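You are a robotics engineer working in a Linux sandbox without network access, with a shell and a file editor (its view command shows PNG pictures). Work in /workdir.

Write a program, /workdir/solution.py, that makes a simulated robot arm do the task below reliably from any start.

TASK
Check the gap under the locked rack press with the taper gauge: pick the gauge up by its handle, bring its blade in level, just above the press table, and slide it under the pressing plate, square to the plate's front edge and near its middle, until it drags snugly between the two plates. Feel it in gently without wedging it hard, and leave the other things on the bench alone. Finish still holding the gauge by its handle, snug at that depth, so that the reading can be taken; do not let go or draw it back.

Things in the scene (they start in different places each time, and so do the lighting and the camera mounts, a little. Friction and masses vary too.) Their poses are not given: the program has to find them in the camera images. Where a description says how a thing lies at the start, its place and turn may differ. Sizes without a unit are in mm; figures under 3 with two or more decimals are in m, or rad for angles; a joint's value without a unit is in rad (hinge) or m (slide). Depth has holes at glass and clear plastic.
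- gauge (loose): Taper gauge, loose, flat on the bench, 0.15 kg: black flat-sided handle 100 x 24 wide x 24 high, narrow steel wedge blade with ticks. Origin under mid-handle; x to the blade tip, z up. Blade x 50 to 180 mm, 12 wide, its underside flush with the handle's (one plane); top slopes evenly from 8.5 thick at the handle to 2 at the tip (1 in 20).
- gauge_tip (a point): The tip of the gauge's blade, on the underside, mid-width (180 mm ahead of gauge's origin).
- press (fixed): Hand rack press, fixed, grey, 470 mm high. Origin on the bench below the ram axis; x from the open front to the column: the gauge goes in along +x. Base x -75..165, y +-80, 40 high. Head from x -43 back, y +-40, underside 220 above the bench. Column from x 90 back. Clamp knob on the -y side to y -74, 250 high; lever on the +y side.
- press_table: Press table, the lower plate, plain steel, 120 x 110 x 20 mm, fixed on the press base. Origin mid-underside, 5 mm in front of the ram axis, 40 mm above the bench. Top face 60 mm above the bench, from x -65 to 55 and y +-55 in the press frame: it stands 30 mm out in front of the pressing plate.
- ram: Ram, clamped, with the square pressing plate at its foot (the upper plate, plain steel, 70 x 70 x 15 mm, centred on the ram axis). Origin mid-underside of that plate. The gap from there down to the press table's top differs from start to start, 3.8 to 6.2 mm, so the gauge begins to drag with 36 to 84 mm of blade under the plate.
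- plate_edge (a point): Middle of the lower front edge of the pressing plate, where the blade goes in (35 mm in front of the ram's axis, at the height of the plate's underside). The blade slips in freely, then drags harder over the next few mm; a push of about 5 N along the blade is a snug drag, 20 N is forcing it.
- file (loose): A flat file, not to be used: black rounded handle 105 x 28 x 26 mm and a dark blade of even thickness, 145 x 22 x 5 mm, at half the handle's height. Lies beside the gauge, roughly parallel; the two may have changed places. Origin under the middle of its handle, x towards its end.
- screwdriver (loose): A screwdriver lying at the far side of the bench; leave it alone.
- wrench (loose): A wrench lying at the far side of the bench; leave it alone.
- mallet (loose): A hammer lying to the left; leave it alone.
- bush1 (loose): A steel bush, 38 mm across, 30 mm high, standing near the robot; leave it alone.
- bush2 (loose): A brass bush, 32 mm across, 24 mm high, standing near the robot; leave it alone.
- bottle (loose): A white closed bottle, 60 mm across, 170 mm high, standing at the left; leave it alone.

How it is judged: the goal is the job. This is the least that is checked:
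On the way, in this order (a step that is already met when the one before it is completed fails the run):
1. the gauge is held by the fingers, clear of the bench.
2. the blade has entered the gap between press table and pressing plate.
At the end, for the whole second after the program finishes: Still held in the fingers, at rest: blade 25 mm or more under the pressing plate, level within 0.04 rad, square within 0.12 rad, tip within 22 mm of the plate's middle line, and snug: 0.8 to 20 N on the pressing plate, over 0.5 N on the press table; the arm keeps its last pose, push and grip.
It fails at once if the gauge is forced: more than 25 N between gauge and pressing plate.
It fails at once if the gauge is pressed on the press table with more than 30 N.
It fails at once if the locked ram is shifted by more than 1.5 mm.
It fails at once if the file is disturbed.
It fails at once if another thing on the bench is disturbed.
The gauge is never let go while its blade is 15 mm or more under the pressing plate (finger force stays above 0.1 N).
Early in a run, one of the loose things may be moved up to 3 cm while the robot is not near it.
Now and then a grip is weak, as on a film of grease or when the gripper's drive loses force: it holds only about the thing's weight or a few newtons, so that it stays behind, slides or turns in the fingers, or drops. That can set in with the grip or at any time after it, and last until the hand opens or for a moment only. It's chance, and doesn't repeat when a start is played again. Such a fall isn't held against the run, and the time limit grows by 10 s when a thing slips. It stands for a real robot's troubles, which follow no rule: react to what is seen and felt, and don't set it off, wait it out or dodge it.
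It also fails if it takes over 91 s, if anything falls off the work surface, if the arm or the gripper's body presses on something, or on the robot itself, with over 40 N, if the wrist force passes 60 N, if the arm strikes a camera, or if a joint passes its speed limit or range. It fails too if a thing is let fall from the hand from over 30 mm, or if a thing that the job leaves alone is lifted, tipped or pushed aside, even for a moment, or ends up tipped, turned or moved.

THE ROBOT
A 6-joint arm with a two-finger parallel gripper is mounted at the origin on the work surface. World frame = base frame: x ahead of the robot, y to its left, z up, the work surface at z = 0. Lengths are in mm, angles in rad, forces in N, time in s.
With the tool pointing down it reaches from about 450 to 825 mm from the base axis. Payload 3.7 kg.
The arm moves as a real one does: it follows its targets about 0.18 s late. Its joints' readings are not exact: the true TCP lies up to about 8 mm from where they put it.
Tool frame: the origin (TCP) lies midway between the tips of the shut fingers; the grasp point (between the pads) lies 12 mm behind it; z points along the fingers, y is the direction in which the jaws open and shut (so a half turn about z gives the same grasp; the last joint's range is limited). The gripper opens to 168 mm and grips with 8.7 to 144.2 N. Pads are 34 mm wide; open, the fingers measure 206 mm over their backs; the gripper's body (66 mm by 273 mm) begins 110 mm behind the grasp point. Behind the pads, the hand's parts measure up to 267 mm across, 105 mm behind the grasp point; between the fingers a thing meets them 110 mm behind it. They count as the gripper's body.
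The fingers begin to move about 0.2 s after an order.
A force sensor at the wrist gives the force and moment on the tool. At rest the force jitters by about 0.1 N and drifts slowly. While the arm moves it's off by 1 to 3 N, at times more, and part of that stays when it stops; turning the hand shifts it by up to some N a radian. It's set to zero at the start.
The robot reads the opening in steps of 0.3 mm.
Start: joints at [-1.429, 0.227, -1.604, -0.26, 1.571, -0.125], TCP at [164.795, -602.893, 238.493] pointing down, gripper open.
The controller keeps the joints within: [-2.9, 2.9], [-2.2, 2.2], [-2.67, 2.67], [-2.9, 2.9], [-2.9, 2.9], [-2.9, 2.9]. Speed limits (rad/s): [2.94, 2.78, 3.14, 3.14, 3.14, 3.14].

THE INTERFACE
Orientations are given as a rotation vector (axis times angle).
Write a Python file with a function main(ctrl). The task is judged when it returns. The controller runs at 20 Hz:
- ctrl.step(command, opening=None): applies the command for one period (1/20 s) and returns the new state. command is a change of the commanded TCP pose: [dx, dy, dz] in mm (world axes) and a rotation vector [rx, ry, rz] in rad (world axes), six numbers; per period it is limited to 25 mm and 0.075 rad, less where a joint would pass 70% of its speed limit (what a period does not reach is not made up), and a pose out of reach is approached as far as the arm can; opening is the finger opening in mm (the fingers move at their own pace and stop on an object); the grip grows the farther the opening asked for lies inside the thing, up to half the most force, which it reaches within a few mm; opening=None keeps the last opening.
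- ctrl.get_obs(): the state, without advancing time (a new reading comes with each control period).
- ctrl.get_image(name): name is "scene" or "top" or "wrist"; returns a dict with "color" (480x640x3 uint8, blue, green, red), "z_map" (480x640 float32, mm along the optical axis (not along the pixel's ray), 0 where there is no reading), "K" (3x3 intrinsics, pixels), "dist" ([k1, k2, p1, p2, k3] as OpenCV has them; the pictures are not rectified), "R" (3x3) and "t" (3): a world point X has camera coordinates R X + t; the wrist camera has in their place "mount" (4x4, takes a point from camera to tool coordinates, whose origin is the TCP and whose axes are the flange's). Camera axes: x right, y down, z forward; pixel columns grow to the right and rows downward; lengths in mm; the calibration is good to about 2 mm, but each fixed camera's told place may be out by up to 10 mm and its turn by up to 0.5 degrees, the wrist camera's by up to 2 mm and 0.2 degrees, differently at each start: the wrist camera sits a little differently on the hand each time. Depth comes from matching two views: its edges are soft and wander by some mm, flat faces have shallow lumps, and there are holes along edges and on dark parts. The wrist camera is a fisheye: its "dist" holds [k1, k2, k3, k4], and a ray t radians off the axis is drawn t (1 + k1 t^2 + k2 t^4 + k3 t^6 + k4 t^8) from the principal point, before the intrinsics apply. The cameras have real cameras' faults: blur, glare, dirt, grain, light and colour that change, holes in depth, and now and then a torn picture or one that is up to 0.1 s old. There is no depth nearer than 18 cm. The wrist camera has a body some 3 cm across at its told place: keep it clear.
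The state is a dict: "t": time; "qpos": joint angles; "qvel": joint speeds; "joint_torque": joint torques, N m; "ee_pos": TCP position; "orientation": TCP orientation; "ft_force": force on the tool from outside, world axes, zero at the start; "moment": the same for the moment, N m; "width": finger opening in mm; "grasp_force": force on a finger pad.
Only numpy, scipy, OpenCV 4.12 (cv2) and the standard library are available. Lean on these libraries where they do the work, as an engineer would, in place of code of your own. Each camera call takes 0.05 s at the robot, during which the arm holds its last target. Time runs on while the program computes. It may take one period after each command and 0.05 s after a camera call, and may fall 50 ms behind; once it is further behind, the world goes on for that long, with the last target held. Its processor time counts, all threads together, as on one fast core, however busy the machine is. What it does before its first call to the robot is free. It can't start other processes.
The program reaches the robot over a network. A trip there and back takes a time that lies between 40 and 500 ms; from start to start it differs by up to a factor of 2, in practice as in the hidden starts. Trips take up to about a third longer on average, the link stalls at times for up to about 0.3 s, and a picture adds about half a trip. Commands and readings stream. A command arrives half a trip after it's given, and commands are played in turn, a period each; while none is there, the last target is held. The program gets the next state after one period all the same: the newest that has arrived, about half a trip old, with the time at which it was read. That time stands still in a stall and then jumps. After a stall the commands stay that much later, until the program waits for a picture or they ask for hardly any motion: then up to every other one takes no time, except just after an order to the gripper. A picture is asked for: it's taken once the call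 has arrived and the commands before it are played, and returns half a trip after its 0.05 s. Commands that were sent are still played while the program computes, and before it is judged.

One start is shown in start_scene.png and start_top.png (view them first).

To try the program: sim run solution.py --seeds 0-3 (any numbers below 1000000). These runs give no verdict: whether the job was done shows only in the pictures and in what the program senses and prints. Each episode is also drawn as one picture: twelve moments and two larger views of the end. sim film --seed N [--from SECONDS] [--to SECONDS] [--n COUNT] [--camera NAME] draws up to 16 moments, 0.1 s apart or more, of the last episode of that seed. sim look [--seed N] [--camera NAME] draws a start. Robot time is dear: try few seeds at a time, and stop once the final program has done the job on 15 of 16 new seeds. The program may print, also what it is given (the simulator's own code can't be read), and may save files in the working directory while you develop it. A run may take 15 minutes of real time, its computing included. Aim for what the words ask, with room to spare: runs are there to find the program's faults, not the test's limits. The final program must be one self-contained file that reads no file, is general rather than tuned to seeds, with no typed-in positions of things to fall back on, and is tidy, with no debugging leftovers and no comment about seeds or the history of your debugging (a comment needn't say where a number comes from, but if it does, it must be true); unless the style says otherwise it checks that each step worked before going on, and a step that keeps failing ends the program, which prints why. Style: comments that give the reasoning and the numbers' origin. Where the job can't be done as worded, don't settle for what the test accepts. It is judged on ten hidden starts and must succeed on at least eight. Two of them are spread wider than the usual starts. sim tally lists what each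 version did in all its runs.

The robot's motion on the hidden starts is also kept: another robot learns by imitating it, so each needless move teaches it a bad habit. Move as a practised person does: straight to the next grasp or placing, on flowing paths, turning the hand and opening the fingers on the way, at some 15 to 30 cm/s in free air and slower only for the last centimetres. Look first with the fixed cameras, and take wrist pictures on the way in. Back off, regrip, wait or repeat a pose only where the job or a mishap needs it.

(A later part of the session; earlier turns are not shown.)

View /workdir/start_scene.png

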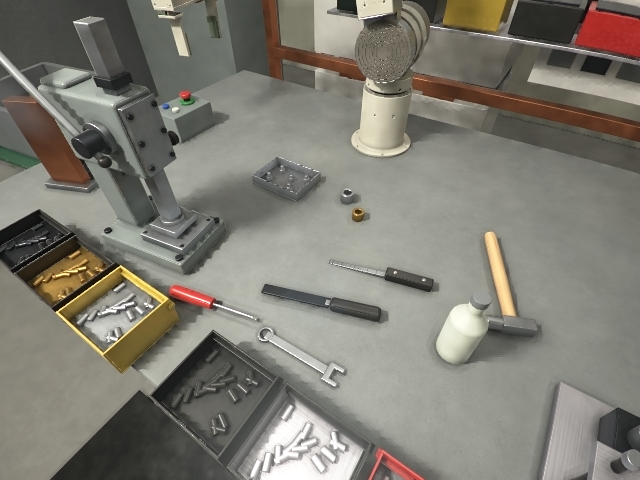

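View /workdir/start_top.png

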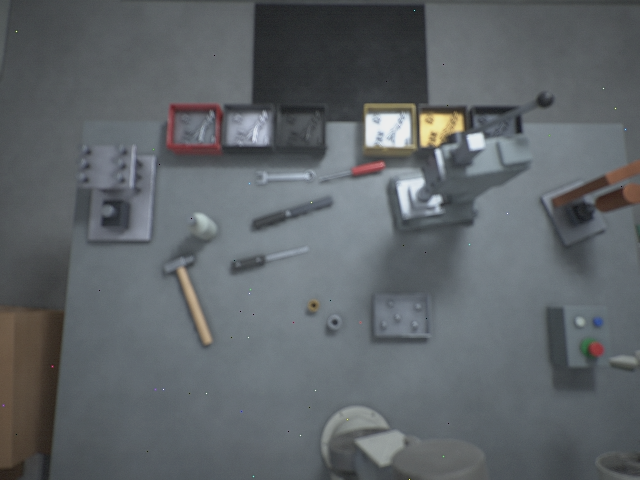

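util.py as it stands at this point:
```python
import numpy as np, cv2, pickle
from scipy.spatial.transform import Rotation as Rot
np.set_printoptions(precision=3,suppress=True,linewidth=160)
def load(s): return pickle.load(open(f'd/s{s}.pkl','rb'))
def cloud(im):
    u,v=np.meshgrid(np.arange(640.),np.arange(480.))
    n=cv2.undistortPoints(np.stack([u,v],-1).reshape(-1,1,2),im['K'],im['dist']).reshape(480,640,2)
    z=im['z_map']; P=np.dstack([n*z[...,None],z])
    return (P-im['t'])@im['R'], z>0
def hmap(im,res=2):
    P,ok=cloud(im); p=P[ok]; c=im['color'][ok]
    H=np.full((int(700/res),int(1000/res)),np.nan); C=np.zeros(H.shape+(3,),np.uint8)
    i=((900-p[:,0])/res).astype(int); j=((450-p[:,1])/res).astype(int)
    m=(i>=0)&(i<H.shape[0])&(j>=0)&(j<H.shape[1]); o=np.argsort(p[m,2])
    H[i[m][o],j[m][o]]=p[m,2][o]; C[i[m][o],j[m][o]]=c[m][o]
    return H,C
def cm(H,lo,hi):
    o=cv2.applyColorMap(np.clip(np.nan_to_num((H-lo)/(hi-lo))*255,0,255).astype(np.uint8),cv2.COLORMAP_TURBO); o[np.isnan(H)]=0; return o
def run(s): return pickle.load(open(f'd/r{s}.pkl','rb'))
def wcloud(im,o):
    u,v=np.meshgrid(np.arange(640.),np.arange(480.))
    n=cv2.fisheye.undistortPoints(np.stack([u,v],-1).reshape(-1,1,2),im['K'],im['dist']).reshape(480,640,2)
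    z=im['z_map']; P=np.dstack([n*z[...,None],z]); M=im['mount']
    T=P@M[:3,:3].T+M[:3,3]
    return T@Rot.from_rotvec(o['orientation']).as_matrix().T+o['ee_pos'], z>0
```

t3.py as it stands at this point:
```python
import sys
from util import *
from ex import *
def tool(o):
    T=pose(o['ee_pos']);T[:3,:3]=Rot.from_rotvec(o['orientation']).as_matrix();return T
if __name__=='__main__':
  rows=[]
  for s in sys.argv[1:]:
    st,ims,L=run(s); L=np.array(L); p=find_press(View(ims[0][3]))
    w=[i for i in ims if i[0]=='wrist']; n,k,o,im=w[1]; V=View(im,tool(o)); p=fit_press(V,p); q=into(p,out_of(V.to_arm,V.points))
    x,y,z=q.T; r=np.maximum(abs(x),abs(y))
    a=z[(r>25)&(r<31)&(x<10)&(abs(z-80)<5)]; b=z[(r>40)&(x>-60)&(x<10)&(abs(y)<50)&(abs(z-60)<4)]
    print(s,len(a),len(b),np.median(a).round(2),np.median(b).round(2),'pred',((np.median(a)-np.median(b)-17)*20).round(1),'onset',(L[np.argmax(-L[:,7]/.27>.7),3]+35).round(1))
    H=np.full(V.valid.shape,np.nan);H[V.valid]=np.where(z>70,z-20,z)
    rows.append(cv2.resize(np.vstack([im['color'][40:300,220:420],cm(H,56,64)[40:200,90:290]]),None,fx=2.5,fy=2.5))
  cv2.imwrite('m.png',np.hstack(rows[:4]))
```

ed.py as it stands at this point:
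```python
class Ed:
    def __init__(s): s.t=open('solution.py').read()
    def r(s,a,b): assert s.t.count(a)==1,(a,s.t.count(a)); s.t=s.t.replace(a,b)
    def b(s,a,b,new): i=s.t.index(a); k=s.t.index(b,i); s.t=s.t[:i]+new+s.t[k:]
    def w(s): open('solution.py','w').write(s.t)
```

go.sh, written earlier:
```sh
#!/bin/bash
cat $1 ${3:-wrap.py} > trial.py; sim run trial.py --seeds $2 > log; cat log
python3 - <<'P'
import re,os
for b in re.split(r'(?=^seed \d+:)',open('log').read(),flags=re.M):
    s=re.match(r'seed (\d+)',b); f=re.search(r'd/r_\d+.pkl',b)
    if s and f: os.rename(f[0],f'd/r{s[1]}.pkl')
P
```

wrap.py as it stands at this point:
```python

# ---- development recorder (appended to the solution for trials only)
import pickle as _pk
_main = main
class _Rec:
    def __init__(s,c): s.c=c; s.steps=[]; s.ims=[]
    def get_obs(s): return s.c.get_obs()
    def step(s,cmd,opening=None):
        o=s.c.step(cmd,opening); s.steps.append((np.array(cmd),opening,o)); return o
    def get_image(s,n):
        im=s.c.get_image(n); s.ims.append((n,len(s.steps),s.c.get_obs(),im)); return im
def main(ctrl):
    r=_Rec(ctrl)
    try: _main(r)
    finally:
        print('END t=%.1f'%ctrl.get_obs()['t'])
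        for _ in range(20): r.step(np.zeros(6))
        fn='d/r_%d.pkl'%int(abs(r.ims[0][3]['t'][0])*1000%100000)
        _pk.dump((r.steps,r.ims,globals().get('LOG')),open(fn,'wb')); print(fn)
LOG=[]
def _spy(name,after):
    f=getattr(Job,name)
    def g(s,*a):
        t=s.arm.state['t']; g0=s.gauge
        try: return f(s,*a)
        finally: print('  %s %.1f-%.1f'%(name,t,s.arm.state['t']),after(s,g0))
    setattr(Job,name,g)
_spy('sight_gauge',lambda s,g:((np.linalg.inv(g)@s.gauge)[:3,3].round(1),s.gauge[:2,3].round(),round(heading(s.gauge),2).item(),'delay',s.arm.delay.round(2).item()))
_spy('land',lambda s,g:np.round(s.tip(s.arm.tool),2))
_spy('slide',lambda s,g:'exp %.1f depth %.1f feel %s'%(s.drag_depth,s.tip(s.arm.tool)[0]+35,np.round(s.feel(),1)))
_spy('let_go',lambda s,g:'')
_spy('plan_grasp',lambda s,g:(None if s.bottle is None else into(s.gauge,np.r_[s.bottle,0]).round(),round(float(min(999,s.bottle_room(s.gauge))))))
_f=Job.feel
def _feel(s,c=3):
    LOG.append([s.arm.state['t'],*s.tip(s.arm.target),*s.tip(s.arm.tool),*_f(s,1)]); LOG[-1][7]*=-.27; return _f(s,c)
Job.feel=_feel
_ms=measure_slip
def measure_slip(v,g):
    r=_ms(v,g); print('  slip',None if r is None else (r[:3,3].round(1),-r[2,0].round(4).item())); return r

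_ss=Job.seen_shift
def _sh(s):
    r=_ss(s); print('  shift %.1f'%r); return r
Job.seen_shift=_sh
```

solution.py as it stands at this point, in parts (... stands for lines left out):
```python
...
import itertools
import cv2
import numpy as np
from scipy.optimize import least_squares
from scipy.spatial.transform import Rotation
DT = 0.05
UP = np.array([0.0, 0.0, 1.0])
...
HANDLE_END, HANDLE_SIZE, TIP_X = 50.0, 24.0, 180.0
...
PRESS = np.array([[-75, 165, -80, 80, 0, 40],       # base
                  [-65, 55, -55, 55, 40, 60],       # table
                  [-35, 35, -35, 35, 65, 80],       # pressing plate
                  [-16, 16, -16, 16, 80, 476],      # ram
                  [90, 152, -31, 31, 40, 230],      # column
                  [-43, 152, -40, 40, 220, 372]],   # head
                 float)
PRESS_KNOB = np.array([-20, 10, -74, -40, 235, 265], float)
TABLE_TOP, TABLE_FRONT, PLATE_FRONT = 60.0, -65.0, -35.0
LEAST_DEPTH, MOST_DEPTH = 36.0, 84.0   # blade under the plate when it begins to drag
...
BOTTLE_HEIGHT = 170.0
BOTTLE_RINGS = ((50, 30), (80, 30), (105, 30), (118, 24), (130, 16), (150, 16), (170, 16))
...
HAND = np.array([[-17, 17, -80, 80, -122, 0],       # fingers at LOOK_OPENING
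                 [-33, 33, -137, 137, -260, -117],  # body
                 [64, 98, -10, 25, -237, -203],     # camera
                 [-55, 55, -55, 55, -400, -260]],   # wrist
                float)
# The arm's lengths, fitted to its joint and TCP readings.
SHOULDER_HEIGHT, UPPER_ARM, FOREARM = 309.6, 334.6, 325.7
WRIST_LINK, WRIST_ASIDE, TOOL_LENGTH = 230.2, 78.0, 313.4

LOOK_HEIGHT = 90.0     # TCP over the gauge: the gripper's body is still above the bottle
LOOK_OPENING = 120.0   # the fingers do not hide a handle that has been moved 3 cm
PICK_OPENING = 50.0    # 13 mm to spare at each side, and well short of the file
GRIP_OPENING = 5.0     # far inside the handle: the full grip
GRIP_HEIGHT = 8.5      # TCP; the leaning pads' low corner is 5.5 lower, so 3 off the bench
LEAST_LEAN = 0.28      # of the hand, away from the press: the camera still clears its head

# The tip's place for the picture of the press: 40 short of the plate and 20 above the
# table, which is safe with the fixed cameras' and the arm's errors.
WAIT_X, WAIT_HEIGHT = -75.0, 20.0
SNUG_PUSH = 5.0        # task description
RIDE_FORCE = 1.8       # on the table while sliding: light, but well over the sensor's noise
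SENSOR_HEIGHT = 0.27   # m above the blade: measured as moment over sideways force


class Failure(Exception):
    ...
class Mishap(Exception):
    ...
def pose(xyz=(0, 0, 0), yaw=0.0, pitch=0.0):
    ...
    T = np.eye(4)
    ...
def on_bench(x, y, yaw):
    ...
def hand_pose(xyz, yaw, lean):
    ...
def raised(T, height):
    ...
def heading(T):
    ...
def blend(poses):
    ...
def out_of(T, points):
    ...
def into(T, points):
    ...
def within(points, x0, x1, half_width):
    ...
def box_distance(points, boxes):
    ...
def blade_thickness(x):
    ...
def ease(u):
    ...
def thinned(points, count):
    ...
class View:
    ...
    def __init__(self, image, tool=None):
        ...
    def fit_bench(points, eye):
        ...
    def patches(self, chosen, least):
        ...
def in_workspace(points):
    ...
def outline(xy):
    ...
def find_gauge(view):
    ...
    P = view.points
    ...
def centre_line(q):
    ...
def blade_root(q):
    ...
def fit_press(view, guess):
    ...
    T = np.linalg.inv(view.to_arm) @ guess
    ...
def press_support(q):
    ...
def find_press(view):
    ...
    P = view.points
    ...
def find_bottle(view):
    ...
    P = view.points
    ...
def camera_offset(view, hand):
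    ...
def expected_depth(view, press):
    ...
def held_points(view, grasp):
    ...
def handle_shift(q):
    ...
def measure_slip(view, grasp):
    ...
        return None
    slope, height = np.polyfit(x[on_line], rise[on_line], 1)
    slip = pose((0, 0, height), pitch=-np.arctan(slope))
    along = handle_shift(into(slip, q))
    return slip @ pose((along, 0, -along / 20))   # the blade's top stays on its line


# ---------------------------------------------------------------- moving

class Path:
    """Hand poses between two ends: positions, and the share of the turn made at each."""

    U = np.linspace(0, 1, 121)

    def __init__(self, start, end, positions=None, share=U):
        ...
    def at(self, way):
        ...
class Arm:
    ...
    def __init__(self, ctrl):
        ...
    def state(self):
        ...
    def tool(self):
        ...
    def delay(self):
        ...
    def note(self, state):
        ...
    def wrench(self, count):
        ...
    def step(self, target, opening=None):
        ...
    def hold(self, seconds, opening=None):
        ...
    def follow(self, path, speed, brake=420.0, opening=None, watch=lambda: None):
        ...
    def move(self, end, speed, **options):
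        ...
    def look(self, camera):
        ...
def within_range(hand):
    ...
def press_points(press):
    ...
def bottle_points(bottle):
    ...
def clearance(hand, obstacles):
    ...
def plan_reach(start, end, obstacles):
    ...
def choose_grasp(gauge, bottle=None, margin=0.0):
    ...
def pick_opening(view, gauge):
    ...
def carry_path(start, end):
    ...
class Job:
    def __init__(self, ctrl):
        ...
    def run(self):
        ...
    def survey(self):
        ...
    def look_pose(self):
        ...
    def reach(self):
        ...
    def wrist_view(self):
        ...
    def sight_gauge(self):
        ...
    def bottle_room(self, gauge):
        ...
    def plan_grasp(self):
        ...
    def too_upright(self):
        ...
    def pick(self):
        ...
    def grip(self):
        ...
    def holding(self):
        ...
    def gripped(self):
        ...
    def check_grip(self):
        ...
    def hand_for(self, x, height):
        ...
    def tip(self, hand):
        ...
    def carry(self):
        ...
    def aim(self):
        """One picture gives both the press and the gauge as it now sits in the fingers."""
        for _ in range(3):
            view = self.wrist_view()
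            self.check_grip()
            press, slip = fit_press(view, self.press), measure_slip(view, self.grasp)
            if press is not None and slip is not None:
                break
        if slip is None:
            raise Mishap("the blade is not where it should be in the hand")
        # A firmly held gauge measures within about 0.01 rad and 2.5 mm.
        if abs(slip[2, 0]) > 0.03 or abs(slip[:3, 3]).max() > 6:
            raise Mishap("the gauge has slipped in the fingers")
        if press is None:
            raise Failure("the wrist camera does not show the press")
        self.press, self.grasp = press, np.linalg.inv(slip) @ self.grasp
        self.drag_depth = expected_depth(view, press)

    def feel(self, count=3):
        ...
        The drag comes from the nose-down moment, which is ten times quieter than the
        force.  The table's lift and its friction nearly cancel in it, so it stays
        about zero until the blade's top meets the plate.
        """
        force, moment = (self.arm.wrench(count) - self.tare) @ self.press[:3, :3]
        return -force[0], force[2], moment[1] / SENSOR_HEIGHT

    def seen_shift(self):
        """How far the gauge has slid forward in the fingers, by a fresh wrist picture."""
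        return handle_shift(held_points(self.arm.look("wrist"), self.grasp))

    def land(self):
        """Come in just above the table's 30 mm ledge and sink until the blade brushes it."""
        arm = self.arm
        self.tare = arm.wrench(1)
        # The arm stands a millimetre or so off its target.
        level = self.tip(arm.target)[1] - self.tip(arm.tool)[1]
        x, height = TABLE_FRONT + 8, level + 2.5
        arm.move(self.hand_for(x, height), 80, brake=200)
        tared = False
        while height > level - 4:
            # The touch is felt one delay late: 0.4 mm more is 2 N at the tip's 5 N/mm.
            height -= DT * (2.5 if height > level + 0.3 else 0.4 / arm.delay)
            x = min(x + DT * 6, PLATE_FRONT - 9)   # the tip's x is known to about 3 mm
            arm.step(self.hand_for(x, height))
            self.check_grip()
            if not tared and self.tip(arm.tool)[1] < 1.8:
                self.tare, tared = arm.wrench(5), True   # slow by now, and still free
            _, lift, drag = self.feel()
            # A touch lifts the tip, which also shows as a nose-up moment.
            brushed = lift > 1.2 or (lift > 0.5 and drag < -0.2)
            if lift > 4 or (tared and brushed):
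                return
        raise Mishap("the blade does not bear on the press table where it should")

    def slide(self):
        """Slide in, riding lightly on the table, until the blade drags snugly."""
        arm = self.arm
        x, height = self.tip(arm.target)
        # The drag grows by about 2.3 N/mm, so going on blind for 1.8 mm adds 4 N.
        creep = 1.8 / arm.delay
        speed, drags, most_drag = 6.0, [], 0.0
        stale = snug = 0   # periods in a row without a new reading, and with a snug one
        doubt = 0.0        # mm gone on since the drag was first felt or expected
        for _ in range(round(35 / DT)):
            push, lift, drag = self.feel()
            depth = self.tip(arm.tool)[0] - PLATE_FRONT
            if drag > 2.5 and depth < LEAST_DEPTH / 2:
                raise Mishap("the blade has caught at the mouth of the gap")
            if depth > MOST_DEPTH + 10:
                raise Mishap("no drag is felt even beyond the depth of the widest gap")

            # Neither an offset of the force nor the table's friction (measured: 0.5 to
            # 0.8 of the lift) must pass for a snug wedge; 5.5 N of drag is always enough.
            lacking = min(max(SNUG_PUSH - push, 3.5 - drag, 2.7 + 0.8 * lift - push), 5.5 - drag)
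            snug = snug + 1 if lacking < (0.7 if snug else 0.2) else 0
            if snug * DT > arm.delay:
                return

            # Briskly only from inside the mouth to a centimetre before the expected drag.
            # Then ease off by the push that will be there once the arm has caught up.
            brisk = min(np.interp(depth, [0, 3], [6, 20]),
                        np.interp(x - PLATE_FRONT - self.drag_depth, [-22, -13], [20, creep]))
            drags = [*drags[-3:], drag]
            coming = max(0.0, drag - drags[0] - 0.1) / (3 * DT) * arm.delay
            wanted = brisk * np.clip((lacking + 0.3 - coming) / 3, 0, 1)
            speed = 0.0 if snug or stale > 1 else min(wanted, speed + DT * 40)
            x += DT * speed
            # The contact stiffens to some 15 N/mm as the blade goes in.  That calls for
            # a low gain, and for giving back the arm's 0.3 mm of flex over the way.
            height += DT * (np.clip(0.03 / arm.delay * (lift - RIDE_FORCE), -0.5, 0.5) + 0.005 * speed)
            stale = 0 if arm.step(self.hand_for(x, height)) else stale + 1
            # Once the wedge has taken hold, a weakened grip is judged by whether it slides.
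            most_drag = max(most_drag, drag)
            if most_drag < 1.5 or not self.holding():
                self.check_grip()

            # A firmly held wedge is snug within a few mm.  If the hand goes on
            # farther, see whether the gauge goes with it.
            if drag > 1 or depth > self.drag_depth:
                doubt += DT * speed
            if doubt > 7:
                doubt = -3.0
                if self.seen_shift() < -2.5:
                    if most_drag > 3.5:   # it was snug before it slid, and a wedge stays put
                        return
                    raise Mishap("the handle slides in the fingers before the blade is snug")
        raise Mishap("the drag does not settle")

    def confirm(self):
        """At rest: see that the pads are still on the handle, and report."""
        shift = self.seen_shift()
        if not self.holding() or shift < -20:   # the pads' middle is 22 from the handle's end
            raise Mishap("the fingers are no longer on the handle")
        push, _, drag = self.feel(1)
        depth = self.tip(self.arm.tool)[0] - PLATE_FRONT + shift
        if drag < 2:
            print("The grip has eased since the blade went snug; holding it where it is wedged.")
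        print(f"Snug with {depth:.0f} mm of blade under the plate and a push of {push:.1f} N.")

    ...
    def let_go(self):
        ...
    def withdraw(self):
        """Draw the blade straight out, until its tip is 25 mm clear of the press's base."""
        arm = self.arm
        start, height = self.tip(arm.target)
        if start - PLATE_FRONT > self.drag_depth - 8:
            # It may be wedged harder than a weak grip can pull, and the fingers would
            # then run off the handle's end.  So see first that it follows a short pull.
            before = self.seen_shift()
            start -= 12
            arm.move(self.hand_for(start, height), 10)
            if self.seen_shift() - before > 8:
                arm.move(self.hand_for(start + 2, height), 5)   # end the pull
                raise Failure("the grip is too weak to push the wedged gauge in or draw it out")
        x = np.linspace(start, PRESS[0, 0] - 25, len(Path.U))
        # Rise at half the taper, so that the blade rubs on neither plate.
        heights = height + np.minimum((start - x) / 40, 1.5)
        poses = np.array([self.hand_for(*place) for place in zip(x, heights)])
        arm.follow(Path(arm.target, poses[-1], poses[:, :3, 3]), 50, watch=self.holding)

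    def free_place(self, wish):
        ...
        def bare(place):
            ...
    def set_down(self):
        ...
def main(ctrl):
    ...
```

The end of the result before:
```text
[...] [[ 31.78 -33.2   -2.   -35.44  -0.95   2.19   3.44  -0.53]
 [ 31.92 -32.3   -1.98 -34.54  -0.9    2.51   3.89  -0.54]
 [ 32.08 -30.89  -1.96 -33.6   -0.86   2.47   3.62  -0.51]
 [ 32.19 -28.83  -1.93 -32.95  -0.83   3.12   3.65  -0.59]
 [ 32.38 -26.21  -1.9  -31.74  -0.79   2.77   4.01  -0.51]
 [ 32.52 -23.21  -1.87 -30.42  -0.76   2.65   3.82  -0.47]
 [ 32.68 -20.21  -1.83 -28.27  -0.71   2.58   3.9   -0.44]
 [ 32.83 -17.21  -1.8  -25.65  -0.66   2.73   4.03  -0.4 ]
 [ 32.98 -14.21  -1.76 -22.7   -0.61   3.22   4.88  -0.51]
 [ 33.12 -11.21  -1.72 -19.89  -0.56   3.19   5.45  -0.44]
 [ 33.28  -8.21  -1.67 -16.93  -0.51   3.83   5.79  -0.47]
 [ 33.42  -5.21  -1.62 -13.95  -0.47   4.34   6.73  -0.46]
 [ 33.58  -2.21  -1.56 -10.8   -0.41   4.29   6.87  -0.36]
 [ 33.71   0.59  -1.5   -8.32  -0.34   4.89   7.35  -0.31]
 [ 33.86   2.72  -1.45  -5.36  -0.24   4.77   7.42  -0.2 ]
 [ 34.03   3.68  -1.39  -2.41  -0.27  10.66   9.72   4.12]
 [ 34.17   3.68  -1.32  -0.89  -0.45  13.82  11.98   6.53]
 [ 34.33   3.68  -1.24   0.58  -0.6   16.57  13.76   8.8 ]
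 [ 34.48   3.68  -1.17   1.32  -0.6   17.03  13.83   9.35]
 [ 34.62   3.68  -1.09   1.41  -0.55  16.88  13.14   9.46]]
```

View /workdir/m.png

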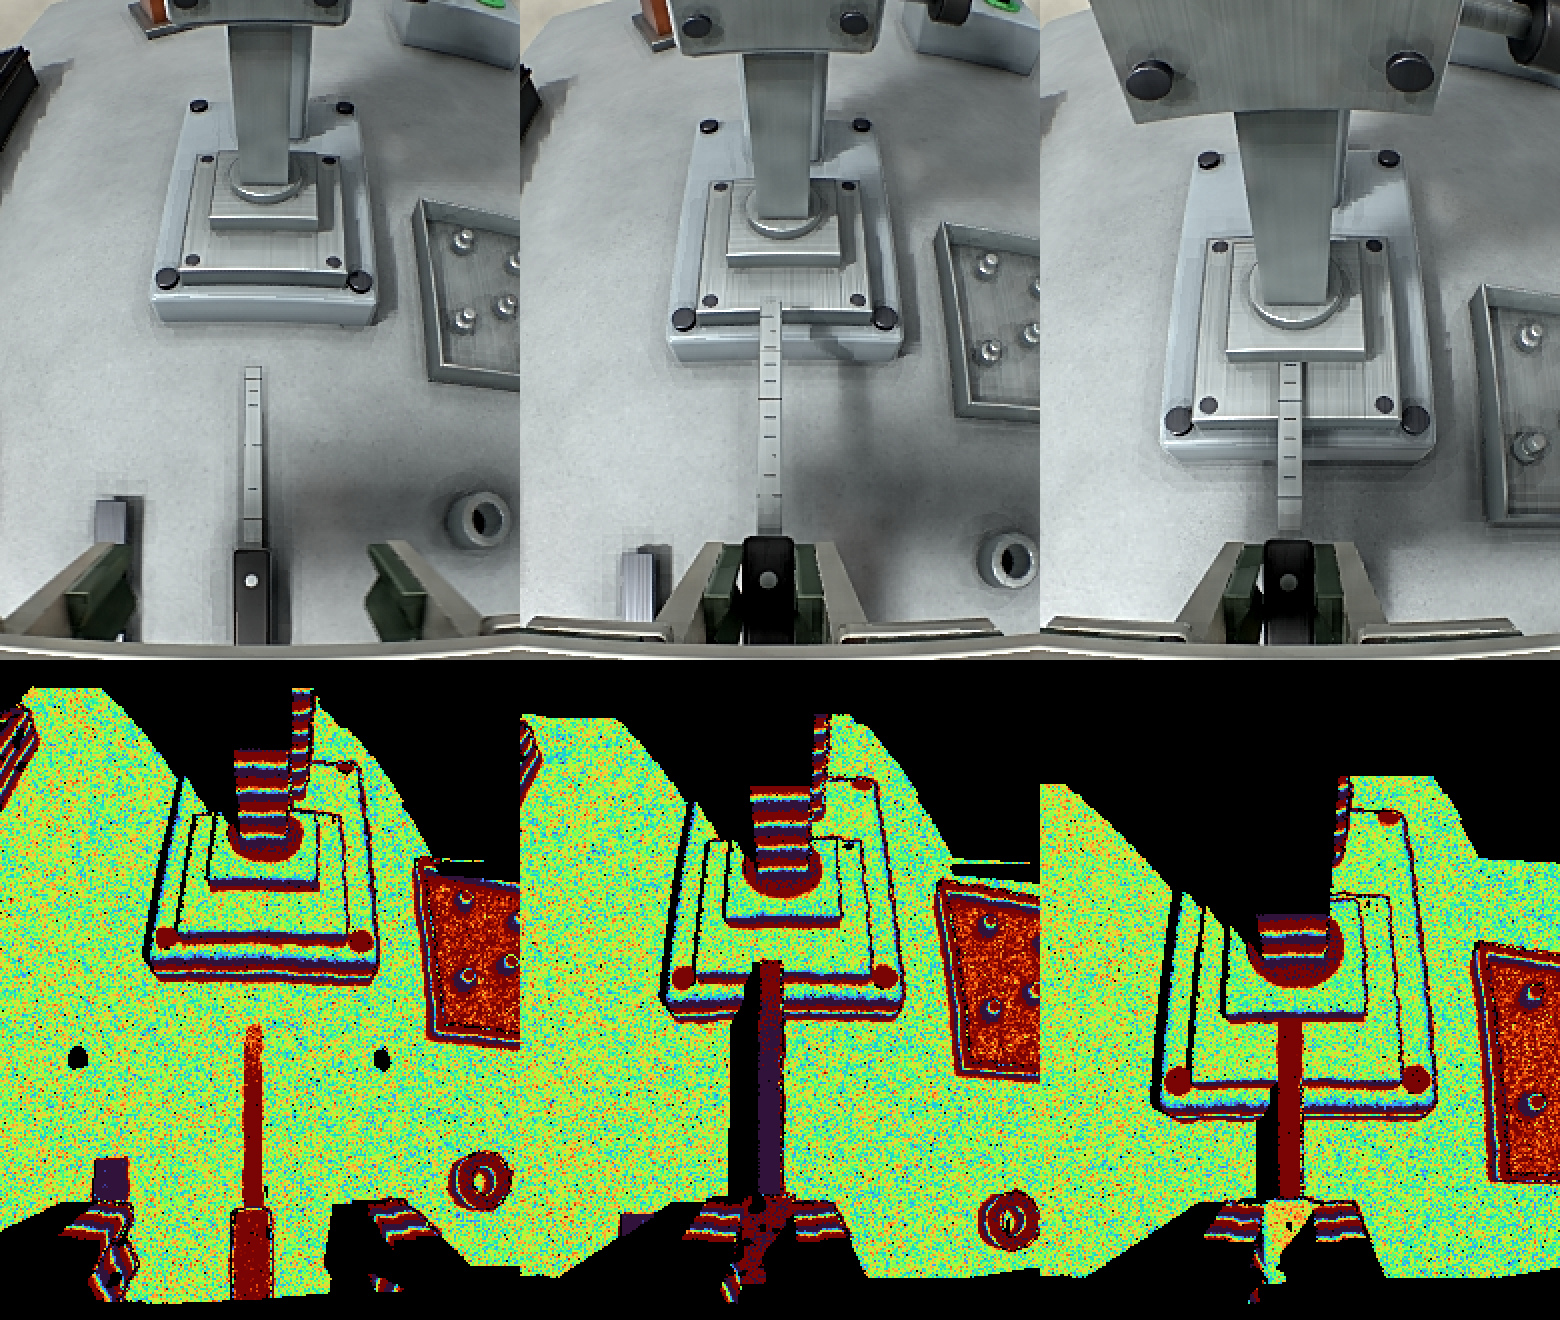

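```bash
cd /workdir; python3 - <<'E'
from util import *
from solution import *
from t3 import tool
for s in (105,107,25,8):
  st,ims,L=run(s); T=tool(ims[0][2]); ks={k:(o,im) for n,k,o,im in ims if n=='wrist'}; print(s,'max rot',max(np.linalg.norm(x[0][3:]) for x in st))
  for i,(c,_,o) in enumerate(st):
    T[:3,3]+=c[:3]; T[:3,:3]=Rot.from_rotvec(c[3:]).as_matrix()@T[:3,:3]
    if i+1 in ks:
        o,im=ks[i+1]; H=tool(o); V=View(im,H); Hb=np.linalg.inv(V.to_arm)@H
        print('  ',round(o['t'],1),(H-T)[:3,3].round(1),'rot err',Rot.from_matrix(T[:3,:3].T@H[:3,:3]).as_rotvec(),'lean %.3f roll %.3f'%(np.arcsin(Hb[2,0]),Hb[2,1]),'bench n',V.to_arm[:2,2],o['qpos'].round(2))
  if s==105:
    p=fit_press(V,find_press(View(ims[1][3]))); q=into(p,out_of(V.to_arm,V.points)); b=q[within(q,-120,-42,12)&(q[:,2]>62.5)&(q[:,2]<71)]; b=b[abs(b[:,1]-np.median(b[:,1]))<4]
    print('blade plane',np.linalg.lstsq(np.c_[b[:,:2],np.ones(len(b))],b[:,2],rcond=None)[0]+[.05,0,0])
E
```

```text
105 max rot 0.06610058924013974
   6.1 [ 0.2 -0.7  1.4] rot err [0.    0.002 0.001] lean 0.334 roll -0.017 bench n [0.016 0.003] [ 0.66  0.47 -1.75 -0.55  1.25  1.88]
   12.2 [-0.4  0.   0.6] rot err [-0.001  0.002 -0.001] lean -0.286 roll 0.007 bench n [ 0.01  -0.008] [-0.15  0.27 -2.13 -0.76  1.86  1.37]
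   16.9 [ 0.1 -0.5  0.9] rot err [-0.     0.002  0.   ] lean 0.339 roll 0.001 bench n [ 0.016 -0.004] [ 0.21  0.31 -2.04 -0.71  1.24  1.75]
   20.2 [-0.1 -0.4  0.6] rot err [-0.001  0.002 -0.   ] lean 0.331 roll 0.001 bench n [ 0.016 -0.003] [ 0.21  0.47 -2.08 -0.91  1.25  1.75]
   22.4 [ 0.1 -0.5  0.9] rot err [-0.     0.002 -0.   ] lean 0.336 roll -0.015 bench n [ 0.016 -0.004] [ 0.21  0.29 -2.06 -0.72  1.24  1.75]
   26.5 [-0.1 -0.1  0.7] rot err [-0.     0.002 -0.001] lean 0.338 roll -0.014 bench n [ 0.014 -0.004] [ 0.15  0.3  -2.07 -0.74  1.24  1.73]
   35.1 [1.1 2.  1.3] rot err [ 0.003 -0.004 -0.   ] lean 0.329 roll -0.004 bench n [ 0.015 -0.007] [ 0.    0.34 -2.15 -0.91  1.25  1.57]
blade plane [ 0.041  0.03  64.318]
107 max rot 0.030771991697231937
   5.6 [ 0.2 -0.4  1.6] rot err [0.001 0.001 0.   ] lean 0.326 roll -0.015 bench n [0.015 0.   ] [ 0.37  0.27 -1.95 -0.44  1.31  2.25]
   9.3 [ 0.  -0.5  0.9] rot err [-0.     0.002 -0.   ] lean 0.333 roll 0.001 bench n [ 0.014 -0.001] [ 0.33  0.39 -2.12 -0.72  1.31  2.23]
   12.6 [ 0.1 -0.5  0.9] rot err [-0.     0.002  0.   ] lean 0.334 roll 0.001 bench n [ 0.014 -0.001] [ 0.33  0.21 -2.05 -0.48  1.31  2.23]
   17.0 [ 0.1 -0.2  1. ] rot err [ 0.     0.002 -0.   ] lean 0.339 roll -0.013 bench n [ 0.014 -0.004] [ 0.11  0.25 -2.19 -0.89  1.24  1.53]
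   29.6 [0.2 0.2 0.8] rot err [ 0.001  0.    -0.   ] lean 0.335 roll 0.000 bench n [ 0.013 -0.008] [-0.08  0.36 -2.23 -1.08  1.25  1.34]
25 max rot 0.00731737571017131
   6.5 [ 0.1 -0.6  1. ] rot err [-0.     0.002  0.   ] lean 0.329 roll -0.014 bench n [0.015 0.002] [ 0.5   0.35 -1.87 -0.47  1.29  2.15]
   11.9 [ 0.1 -0.2  1. ] rot err [-0.     0.002 -0.   ] lean 0.337 roll -0.014 bench n [ 0.013 -0.005] [ 0.03  0.31 -2.06 -0.76  1.24  1.69]
   23.1 [ 0.2 -0.1  0.8] rot err [ 0.     0.001 -0.   ] lean 0.339 roll -0.000 bench n [ 0.012 -0.008] [-0.1   0.39 -2.1  -0.91  1.24  1.55]
8 max rot 0.02124341487981397
   7.5 [ 0.4 -0.5  2.2] rot err [0.001 0.001 0.001] lean 0.329 roll -0.014 bench n [ 0.013 -0.002] [ 0.57  0.66 -1.31 -0.15  1.35  2.45]
   13.5 [0.1 0.2 0.9] rot err [-0.     0.002 -0.001] lean 0.338 roll -0.016 bench n [ 0.017 -0.002] [ 0.31  0.26 -2.12 -0.76  1.24  1.71]
   27.1 [ 0.1 -0.3  0.9] rot err [-0.     0.001 -0.   ] lean 0.336 roll 0.003 bench n [ 0.016 -0.006] [ 0.1   0.32 -2.22 -0.98  1.24  1.49]
   29.2 [-0.1 -0.5  0.8] rot err [-0.001  0.002 -0.   ] lean 0.337 roll 0.003 bench n [ 0.016 -0.006] [ 0.12  0.32 -2.22 -0.96  1.24  1.52]
   33.0 [ 0.1 -0.7  0.9] rot err [-0.     0.002  0.   ] lean 0.333 roll 0.001 bench n [ 0.016 -0.002] [ 0.35  0.32 -2.11 -0.78  1.25  1.76]
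   38.5 [ 0.  -0.5  0.9] rot err [-0.     0.002  0.   ] lean 0.333 roll -0.003 bench n [ 0.016 -0.002] [ 0.36  0.27 -2.1  -0.72  1.25  1.77]
   42.8 [-0.1 -0.4  0.6] rot err [-0.001  0.002 -0.   ] lean 0.334 roll 0.004 bench n [ 0.014 -0.003] [ 0.31  0.26 -2.12 -0.75  1.25  1.72]
   66.0 [0.  0.8 0.3] rot err [ 0.    -0.001 -0.001] lean 0.335 roll -0.002 bench n [ 0.016 -0.006] [ 0.09  0.32 -2.23 -0.99  1.25  1.48]
```

```bash
cd /workdir; python3 - <<'E'
from util import *
from solution import *
from t3 import tool
np.set_printoptions(threshold=99999)
for s in (105,107,25,24,22,20,5,13):
  st,ims,L=run(s); w=[i for i in ims if i[0]=='wrist']
  for n,k,o,im in w[-2:]:
    H=tool(o); V=View(im,H); q=held_points(V,hand_pose((32,0,9),0,.333)); 
    pr=[np.median(q[m,2]-(24 if a<50 else blade_thickness(q[m,0]))) for a in (25,38,60,75,90,105,120) for m in [(q[:,0]>a)&(q[:,0]<a+9)]]
    print(s,'tcp z %.1f'%(np.linalg.inv(V.to_arm)@H)[2,3],np.round(pr,1))
st,ims,L=run(105); L=np.array(L); L[:,7]/=-.27; print(L[:-57:4].round(2))
print(sorted({(round(x[2]['width'],1),round(x[2]['grasp_force'])) for x in st if x[2]['t']>26}))
E
```

```text
105 tcp z 95.3 [-0.3 -0.6 -0.7 -0.5 -0.7 -0.7 -0.8]
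105 tcp z 70.4 [-4.6 -4.3 -3.7 -3.1 -2.4 -1.7 -1. ]
107 tcp z 97.9 [-0.1 -0.4 -0.3 -0.2 -0.1 -0.1 -0.3]
107 tcp z 68.8 [-0.1 -0.5 -0.3 -0.2 -0.1 -0.1 14.6]
25 tcp z 96.3 [ 0.8  0.   0.1 -0.2  0.4  0.4  0.1]
25 tcp z 67.8 [ 0.3  0.2 -0.   0.1  0.3  0.4  0.3]
24 tcp z 97.4 [-0.4 -0.7 -0.5 -0.7 -0.5 -0.5 -0.5]
24 tcp z 68.8 [-0.2 -0.6 -0.7 -0.6 -0.5 -0.2 19.4]
22 tcp z 98.2 [0.3 0.  0.2 0.1 0.4 0.4 0.1]
22 tcp z 68.7 [0.6 0.1 0.3 0.4 0.7 0.5 9.4]
20 tcp z 95.1 [0.6 0.2 0.3 0.2 0.6 0.4 0.3]
20 tcp z 68.2 [0.7 0.  0.4 0.4 0.5 0.4 3. ]
5 tcp z 97.4 [ 0.  -0.3 -0.2 -0.5 -0.3 -0.4 -0.3]
5 tcp z 68.9 [-0.1 -0.5 -0.2 -0.4 -0.2 -0.3 -0.4]
13 tcp z 97.4 [-0.7 -0.9 -0.7 -0.9 -0.8 -0.9 -0.7]
13 tcp z 69.6 [-0.5 -0.9 -0.8 -0.8 -0.6 -0.8 -0.8]
[[ 27.32 -56.7    1.41 -63.78  11.6   -0.07  -0.76  -0.07]
 [ 27.52 -55.5    0.91 -58.11   4.76  -0.48  -0.35  -0.15]
 [ 27.73 -54.3    0.41 -56.52   3.05  -0.08   0.27  -0.05]
 [ 27.92 -53.1   -0.09 -55.46   2.51  -0.17   0.31  -0.12]
 [ 28.1  -51.9   -0.59 -54.3    1.84  -0.08   0.11  -0.08]
 [ 28.32 -50.7   -0.83 -52.98   1.2    0.12   0.31  -0.02]
 [ 28.52 -49.5   -0.99 -51.75   0.64   0.07   0.03   0.02]
 [ 28.72 -48.3   -1.15 -50.58   0.28  -0.48  -0.07   0.02]
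 [ 28.92 -47.1   -1.31 -49.46   0.13  -0.1   -0.22   0.04]
 [ 29.11 -45.9   -1.47 -48.27   0.02   0.18  -0.08   0.02]
 [ 29.32 -44.7   -1.63 -46.99  -0.11  -0.01  -0.22   0.03]
 [ 29.53 -44.    -1.79 -45.66  -0.25   0.21   0.3   -0.01]
 [ 29.72 -44.    -1.95 -44.51  -0.35   0.33   0.36  -0.11]
 [ 29.93 -44.    -2.11 -43.59  -0.49   0.59   0.93  -0.21]
 [ 30.08 -43.4   -2.15 -43.53  -0.6    1.11   1.42  -0.22]
 [ 30.28 -42.2   -2.15 -43.53  -0.75   1.23   1.65  -0.3 ]
 [ 30.48 -41.    -2.15 -43.18  -0.87   1.12   2.02  -0.33]
 [ 30.68 -39.8   -2.14 -41.99  -0.94   1.5    2.8   -0.44]
 [ 30.88 -38.6   -2.12 -40.78  -1.01   1.59   2.64  -0.46]
 [ 31.08 -37.4   -2.11 -39.65  -1.09   2.     3.53  -0.52]
 [ 31.28 -36.2   -2.08 -38.41  -1.16   2.31   3.93  -0.58]
 [ 31.48 -35.    -2.05 -37.26  -1.15   2.25   4.16  -0.61]
 [ 31.67 -33.8   -2.02 -36.1   -1.     2.11   3.83  -0.55]
 [ 31.85 -32.6   -1.99 -34.99  -0.93   2.32   3.76  -0.52]]
[(23.6, 72), (23.9, 15), (23.9, 30)]
```

```bash
cd /workdir; python3 - <<'E'
from util import *
st,ims,L=run(105)
print([(n,k,round(o['t'],2),round(o['grasp_force'])) for n,k,o,im in ims])
last=None
for i,(c,op,o) in enumerate(st):
    k=(round(o['width']),round(o['grasp_force']))
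    if (k!=last and (k[1]>0 or (last and last[1]>0))) or o['t']>34.5 and i%3==0: print(i,op,round(o['t'],2),k,o['ee_pos'].round(1),o['ft_force'].round(1),o['moment'].round(2))
    last=k
E
```

```text
[('scene', 0, 0.3, 0), ('top', 0, 0.77, 0), ('wrist', 92, 6.1, 0), ('scene', 92, 6.57, 0), ('wrist', 194, 12.22, 72), ('wrist', 278, 16.9, 0), ('wrist', 335, 20.23, 0), ('wrist', 370, 22.45, 0), ('wrist', 442, 26.48, 72), ('wrist', 604, 35.08, 72)]
142 5.0 9.22 (24, 1) [500.6 371.2   3.5] [1.5 0.7 1. ] [-0.6  -0.72 -0.16]
143 5.0 9.28 (24, 72) [500.6 371.2   3.4] [-3.1 -2.3  6. ] [-1.01  0.67  0.32]
234 None 14.25 (26, 0) [534.3  87.3   8.2] [-0.  -0.1  0.6] [-0.83 -0.03  0.  ]
316 5.0 18.83 (24, 72) [532.9  91.5   4.6] [-2.6  0.5  5.5] [ 0.45  0.85 -0.26]
320 None 19.04 (24, 24) [532.8  91.5   4.5] [-0.1  0.8  1.9] [ 0.8   0.18 -0.06]
321 None 19.09 (24, 15) [532.8  91.5   4.5] [0.7 0.8 1.4] [ 0.81 -0.06  0.01]
322 None 19.13 (24, 14) [532.8  91.5   4.5] [1.3 0.5 1.2] [ 0.82 -0.26  0.08]
331 None 19.6 (23, 14) [532.7  91.6  20.5] [ 0.  -0.2 -0.7] [ 0.94  0.05 -0.  ]
332 None 19.63 (20, 0) [533.   91.6  22. ] [ 0.4  0.1 -0.6] [ 0.92 -0.08  0.07]
412 5.0 24.62 (24, 72) [532.2  93.6   4.6] [-4.8 -0.1  7.9] [ 0.2   1.39 -0.45]
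444 None 26.68 (24, 30) [538.8  59.5  90.8] [ 0.2  0.  -2.1] [1.04 0.08 0.01]
445 None 26.72 (24, 15) [538.9  59.4  90.8] [ 0.3 -0.1 -1.9] [1.01 0.07 0.01]
446 None 26.78 (24, 72) [538.9  59.4  90.8] [ 0.3  1.5 -2.8] [1.32 0.04 0.01]
603 None 34.62 (24, 72) [535.6 -19.3  65.2] [-0.5 16.8 11.4] [ 3.55  0.33 -0.15]
606 None 35.23 (24, 72) [535.6 -19.6  65.3] [-0.  14.1  9.4] [ 3.07  0.21 -0.08]
609 None 35.38 (24, 72) [535.6 -19.6  65.3] [ 0.1 14.1  9.5] [ 3.07  0.21 -0.07]
612 None 35.52 (24, 72) [535.6 -19.6  65.3] [-0.  14.   9.5] [ 3.07  0.21 -0.07]
615 None 35.66 (24, 72) [535.6 -19.6  65.3] [-0.2 14.1  9.4] [ 3.07  0.21 -0.08]
618 None 35.83 (24, 72) [535.6 -19.6  65.3] [ 0.2 14.1  9.5] [ 3.06  0.21 -0.07]
621 None 35.98 (24, 72) [535.6 -19.6  65.3] [-0.  14.   9.6] [ 3.07  0.21 -0.08]
```

```bash
cd /workdir; python3 - <<'E'
from ed import Ed
e=Ed()
e.b("def measure_slip(","# ---------------------------------------------------------------- moving",'''def measure_slip(view, grasp, visible=165.0):
    """Pose of the held gauge relative to where it should be, or None if it is not seen.

    Between flat pads it can only slide along x and z and turn about y.  The line of
    its top gives the turn and the height, the handle's end gives x.  The blade is
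    used up to x = `visible`.
    """
    q = held_points(view, grasp)
    blade = q[(q[:, 0] > 57) & (q[:, 0] < visible)]
    if len(blade) < 80:
        return None
    # Vote among lines first: the press may lie just beyond and below the blade.
    x, rise = blade[:, 0], blade[:, 2] - blade_thickness(blade[:, 0])
    offsets = [rise + dip * x for dip in np.arange(-0.7, 0.7, 0.02)]
    on_line = max((abs(o - np.median(o)) < 2.5 for o in offsets), key=np.sum)
    x, rise = x[on_line], rise[on_line]
    if len(x) < 80 or np.ptp(x) < 20:
        return None
    slope, height = np.polyfit(x, rise, 1)
    turned = into(pose((0, 0, height), pitch=-np.arctan(slope)), q)
    along = handle_shift(turned)
    # The handle's top lengthens the line, which matters when little blade is to be seen.
    handle = turned[within(turned, along + 30, along + 46, 4) & (abs(turned[:, 2] - HANDLE_SIZE) < 3)]
    excess = handle[:, 2] - HANDLE_SIZE + along / 20
    slope, height = np.polyfit(np.r_[x, handle[:, 0]],
                               np.r_[rise, height + slope * handle[:, 0] + excess], 1)
    # Sliding along x leaves the blade's sloping top on the same line.
    return pose((0, 0, height), pitch=-np.arctan(slope)) @ pose((along, 0, -along / 20))


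''')
e.b("    def seen_shift(self)","    def land(self)",'''    def seen_slip(self):
        """How far the gauge has slid forward and turned in the fingers, by a new picture."""
        view = self.arm.look("wrist")
        depth = self.tip(view.tool)[0] - PLATE_FRONT
        slip = measure_slip(view, self.grasp, visible=TIP_X - max(depth + 8, 15))
        if slip is None:   # too little of the blade shows, but the handle's end may
            return handle_shift(held_points(view, self.grasp)), 0.0
        return slip[0, 3], slip[2, 0]

    def check_level(self):
        """See that the blade is still level, to half of what is allowed; returns its shift."""
        shift, turn = self.seen_slip()
        if abs(turn) > 0.02:
            raise Mishap("the gauge has turned in the fingers")
        return shift

''')
e.r("arm.move(self.hand_for(x, height), 80, brake=200)","arm.move(self.hand_for(x, height), 80, brake=200, watch=self.check_grip)")
e.r("""            if lift > 4 or (tared and brushed):
""","""            if lift > 4 or (tared and brushed):
                if abs(self.tip(arm.tool)[1]) > 1.3:   # it is usually within 0.8 of the picture
                    self.check_level()
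""")
e.r("if self.seen_shift() < -2.5:","if self.check_level() < -2.5:")
e.r("        shift = self.seen_shift()\n","        shift = self.check_level()\n")
e.r("At rest: see that the pads are still on the handle, and report.","At rest: see that the blade is level and the pads are on the handle, and report.")
e.r("before = self.seen_shift()","before = self.seen_slip()[0]"); e.r("self.seen_shift() - before","self.seen_slip()[0] - before")
e.b("            # Briskly only from inside","            drags = [*drags",'''            # Briskly only from inside the mouth to 13 mm before the expected drag, and
            # not while the blade rides heavily, as a tilted one would before it binds.
            brisk = min(np.interp(depth, [0, 3], [6, 16]),
                        np.interp(x - PLATE_FRONT - self.drag_depth, [-20, -13], [16, creep]),
                        np.interp(lift, [4.5, 6.5], [16, creep]))
            # Ease off by the drag that will be there once the arm has caught up.
''')
e.w()
s=open('wrap.py').read().replace("def measure_slip(v,g):\n    r=_ms(v,g)","def measure_slip(v,g,**k):\n    r=_ms(v,g,**k)"); s=s[:s.index("_ss=Job.seen_shift")]; open('wrap.py','w').write(s)
E
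python3 - <<'E'
from util import *
from solution import *
from t3 import tool
for s in (105,107,25,24,23,22,21,20,3,4,5,6,7,8,9,10,11,12,13):
  st,ims,L=run(s); w=[i for i in ims if i[0]=='wrist']; g=hand_pose((32,0,9),0,.333)
  A,B=[View(im,tool(o)) for n,k,o,im in w[-2:]]
  a=measure_slip(A,g); g=np.linalg.inv(a)@g; d=L[-1][3]+35
  f=lambda T:None if T is None else (round(float(T[0,3]),1),round(float(T[2,0]),3))
  print(s,round(d),f(a),'end',f(measure_slip(B,g,172-d)),'short',f(measure_slip(B,g,85)),'shifted',[f(measure_slip(B,pose((k,0,0))@g,172-d+k)) for k in (-8,12)],'turned',f(measure_slip(A,pose((0,0,8),pitch=.3)@g)))
n,k,o,im=[i for i in run(105)[1] if i[0]=='wrist'][3]; print(measure_slip(View(im,tool(o)),hand_pose((32,0,9),0,.333))[:3,3])
E
```

```text
105 37 (0.0, 0.001) end (-0.2, 0.041) short (-0.3, 0.035) shifted [(-8.2, 0.041), (11.3, 0.042)] turned (0.0, -0.298)
107 57 (0.0, 0.002) end (0.0, 0.001) short (0.2, 0.001) shifted [(-6.9, 0.001), (11.9, 0.001)] turned (0.0, -0.298)
25 33 (-0.9, -0.002) end (0.0, 0.002) short (0.0, 0.004) shifted [(-6.7, 0.003), (11.7, 0.002)] turned (0.0, -0.297)
24 61 (-2.7, 0.001) end (-0.7, 0.001) short (-0.7, -0.001) shifted [(-8.0, 0.001), (11.0, 0.001)] turned (0.0, -0.299)
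23 67 (-0.9, -0.002) end (-0.1, -0.001) short (0.0, -0.001) shifted [(-8.0, -0.001), (9.9, -0.0)] turned (0.0, -0.297)
22 55 (0.8, 0.002) end (0.7, -0.0) short (0.6, -0.003) shifted [(-6.6, -0.0), (11.9, -0.0)] turned (0.1, -0.298)
21 66 (0.0, -0.001) end (-0.1, -0.001) short (-0.1, -0.002) shifted [(-8.1, -0.001), (10.8, -0.001)] turned (0.0, -0.3)
20 51 (0.0, 0.001) end (0.5, -0.001) short (0.5, -0.003) shifted [(-6.0, -0.001), (12.5, -0.0)] turned (0.0, -0.298)
3 41 (1.7, 0.001) end (0.0, 0.001) short (0.0, -0.003) shifted [(-7.7, -0.0), (11.1, 0.001)] turned (0.0, -0.298)
4 63 (0.7, -0.001) end (0.0, -0.001) short (0.0, -0.005) shifted [(-6.7, -0.003), (11.2, -0.0)] turned (0.0, -0.297)
5 38 (0.7, -0.0) end (0.1, 0.0) short (0.0, -0.005) shifted [(-6.6, 0.0), (12.1, 0.001)] turned (0.0, -0.298)
6 81 (1.6, 0.001) end (0.0, 0.001) short (0.0, -0.0) shifted [(-6.6, -0.001), (11.2, 0.0)] turned (0.0, -0.297)
7 49 (0.0, -0.001) end (0.0, -0.004) short (0.0, -0.007) shifted [(-5.1, -0.004), (11.8, -0.004)] turned (0.0, -0.298)
8 78 (0.0, 0.0) end (0.0, 0.001) short (0.0, 0.0) shifted [(-7.8, 0.001), (11.0, 0.001)] turned (0.0, -0.298)
9 69 (0.0, 0.001) end (0.0, -0.003) short (0.0, -0.004) shifted [(-7.9, -0.003), (10.9, -0.002)] turned (0.0, -0.298)
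10 62 (-0.8, 0.003) end (-0.1, -0.004) short (-0.1, -0.004) shifted [(-8.1, -0.004), (10.7, -0.005)] turned (0.0, -0.298)
11 42 (0.0, -0.0) end (0.0, 0.0) short (0.0, -0.004) shifted [(-7.8, -0.0), (11.0, 0.001)] turned (0.0, -0.297)
12 51 (0.0, -0.0) end (0.0, 0.001) short (0.0, -0.001) shifted [(-6.4, 0.001), (10.2, 0.001)] turned (0.0, -0.297)
13 37 (0.0, -0.0) end (0.0, 0.002) short (0.0, 0.001) shifted [(-6.9, 0.002), (11.0, 0.002)] turned (0.0, -0.298)
[ -1.662   0.    -20.3  ]
```

```bash
cd /workdir; python3 - <<'E'
from ed import Ed
e=Ed()
e.r("40 short of the plate","50 short of the plate"); e.r("WAIT_X, WAIT_HEIGHT = -75.0","WAIT_X, WAIT_HEIGHT = -85.0")
e.r("# 13 mm to spare at each side, and well short of the file","# 13 mm to spare at each side of the handle")
e.r("within about 0.01 rad and 2.5 mm.","within about 0.005 rad and 3 mm.")
e.w()
E
(cat wrap.py; sed -n '/^# fault injection/,$p' wrapf.py | sed 's/else 30)/else 110)/'; echo "MODE='drop'") > w2.py; ./go.sh solution.py 20-21 w2.py; cp pics/$(ls -t pics | grep _21 | head -1) a.png
```

View /workdir/a.png

```text
seed 20: ran (21.79 s, 0.62 s of it while the program computed)
  peaks (forces smoothed over 0.04 s; joint_speed as a share of its limit): {'wrist_N': 8.15, 'joint_speed': 0.29}
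  printed:
      sight_gauge 6.1-7.0 (array([24.5, -4.4, -5.9]), array([558., 340.]), -1.56, 'delay', 0.65)
      plan_grasp 7.0-7.0 (array([-137.,   25.,    6.]), 57)
    Mishap: poor grip: 27.3 mm, 0.0 N
      slip None
      let_go 11.0-13.0 
      sight_gauge 13.0-19.1 (array([0., 0., 0.]), array([537., 200.]), -1.56, 'delay', 0.65)
    Stopped: the gauge is not to be seen lying flat on the bench.
    END t=19.2
    d/r_25053.pkl
seed 21: ran (22.08 s, 0.64 s of it while the program computed)
  peaks (forces smoothed over 0.04 s; joint_speed as a share of its limit): {'wrist_N': 8.33, 'joint_speed': 0.33}
  printed:
      sight_gauge 5.8-6.8 (array([30. ,  4.7, -7.8]), array([619., 298.]), -1.29, 'delay', 0.55)
      plan_grasp 6.8-6.8 (array([-150.,   53.,    8.]), 66)
    Mishap: poor grip: 4.9 mm, 0.0 N
      let_go 11.3-12.5 
      sight_gauge 12.5-19.4 (array([29.3, 31.2,  0. ]), array([656., 218.]), -1.69, 'delay', 0.55)
    Stopped: the gauge is not to be seen lying flat on the bench.
    END t=19.4
    d/r_2273.pkl
seed 20 drawn, picture: /workdir/pics/film_57_20.png
seed 21 drawn, picture: /workdir/pics/film_57_21.png
2 run
```

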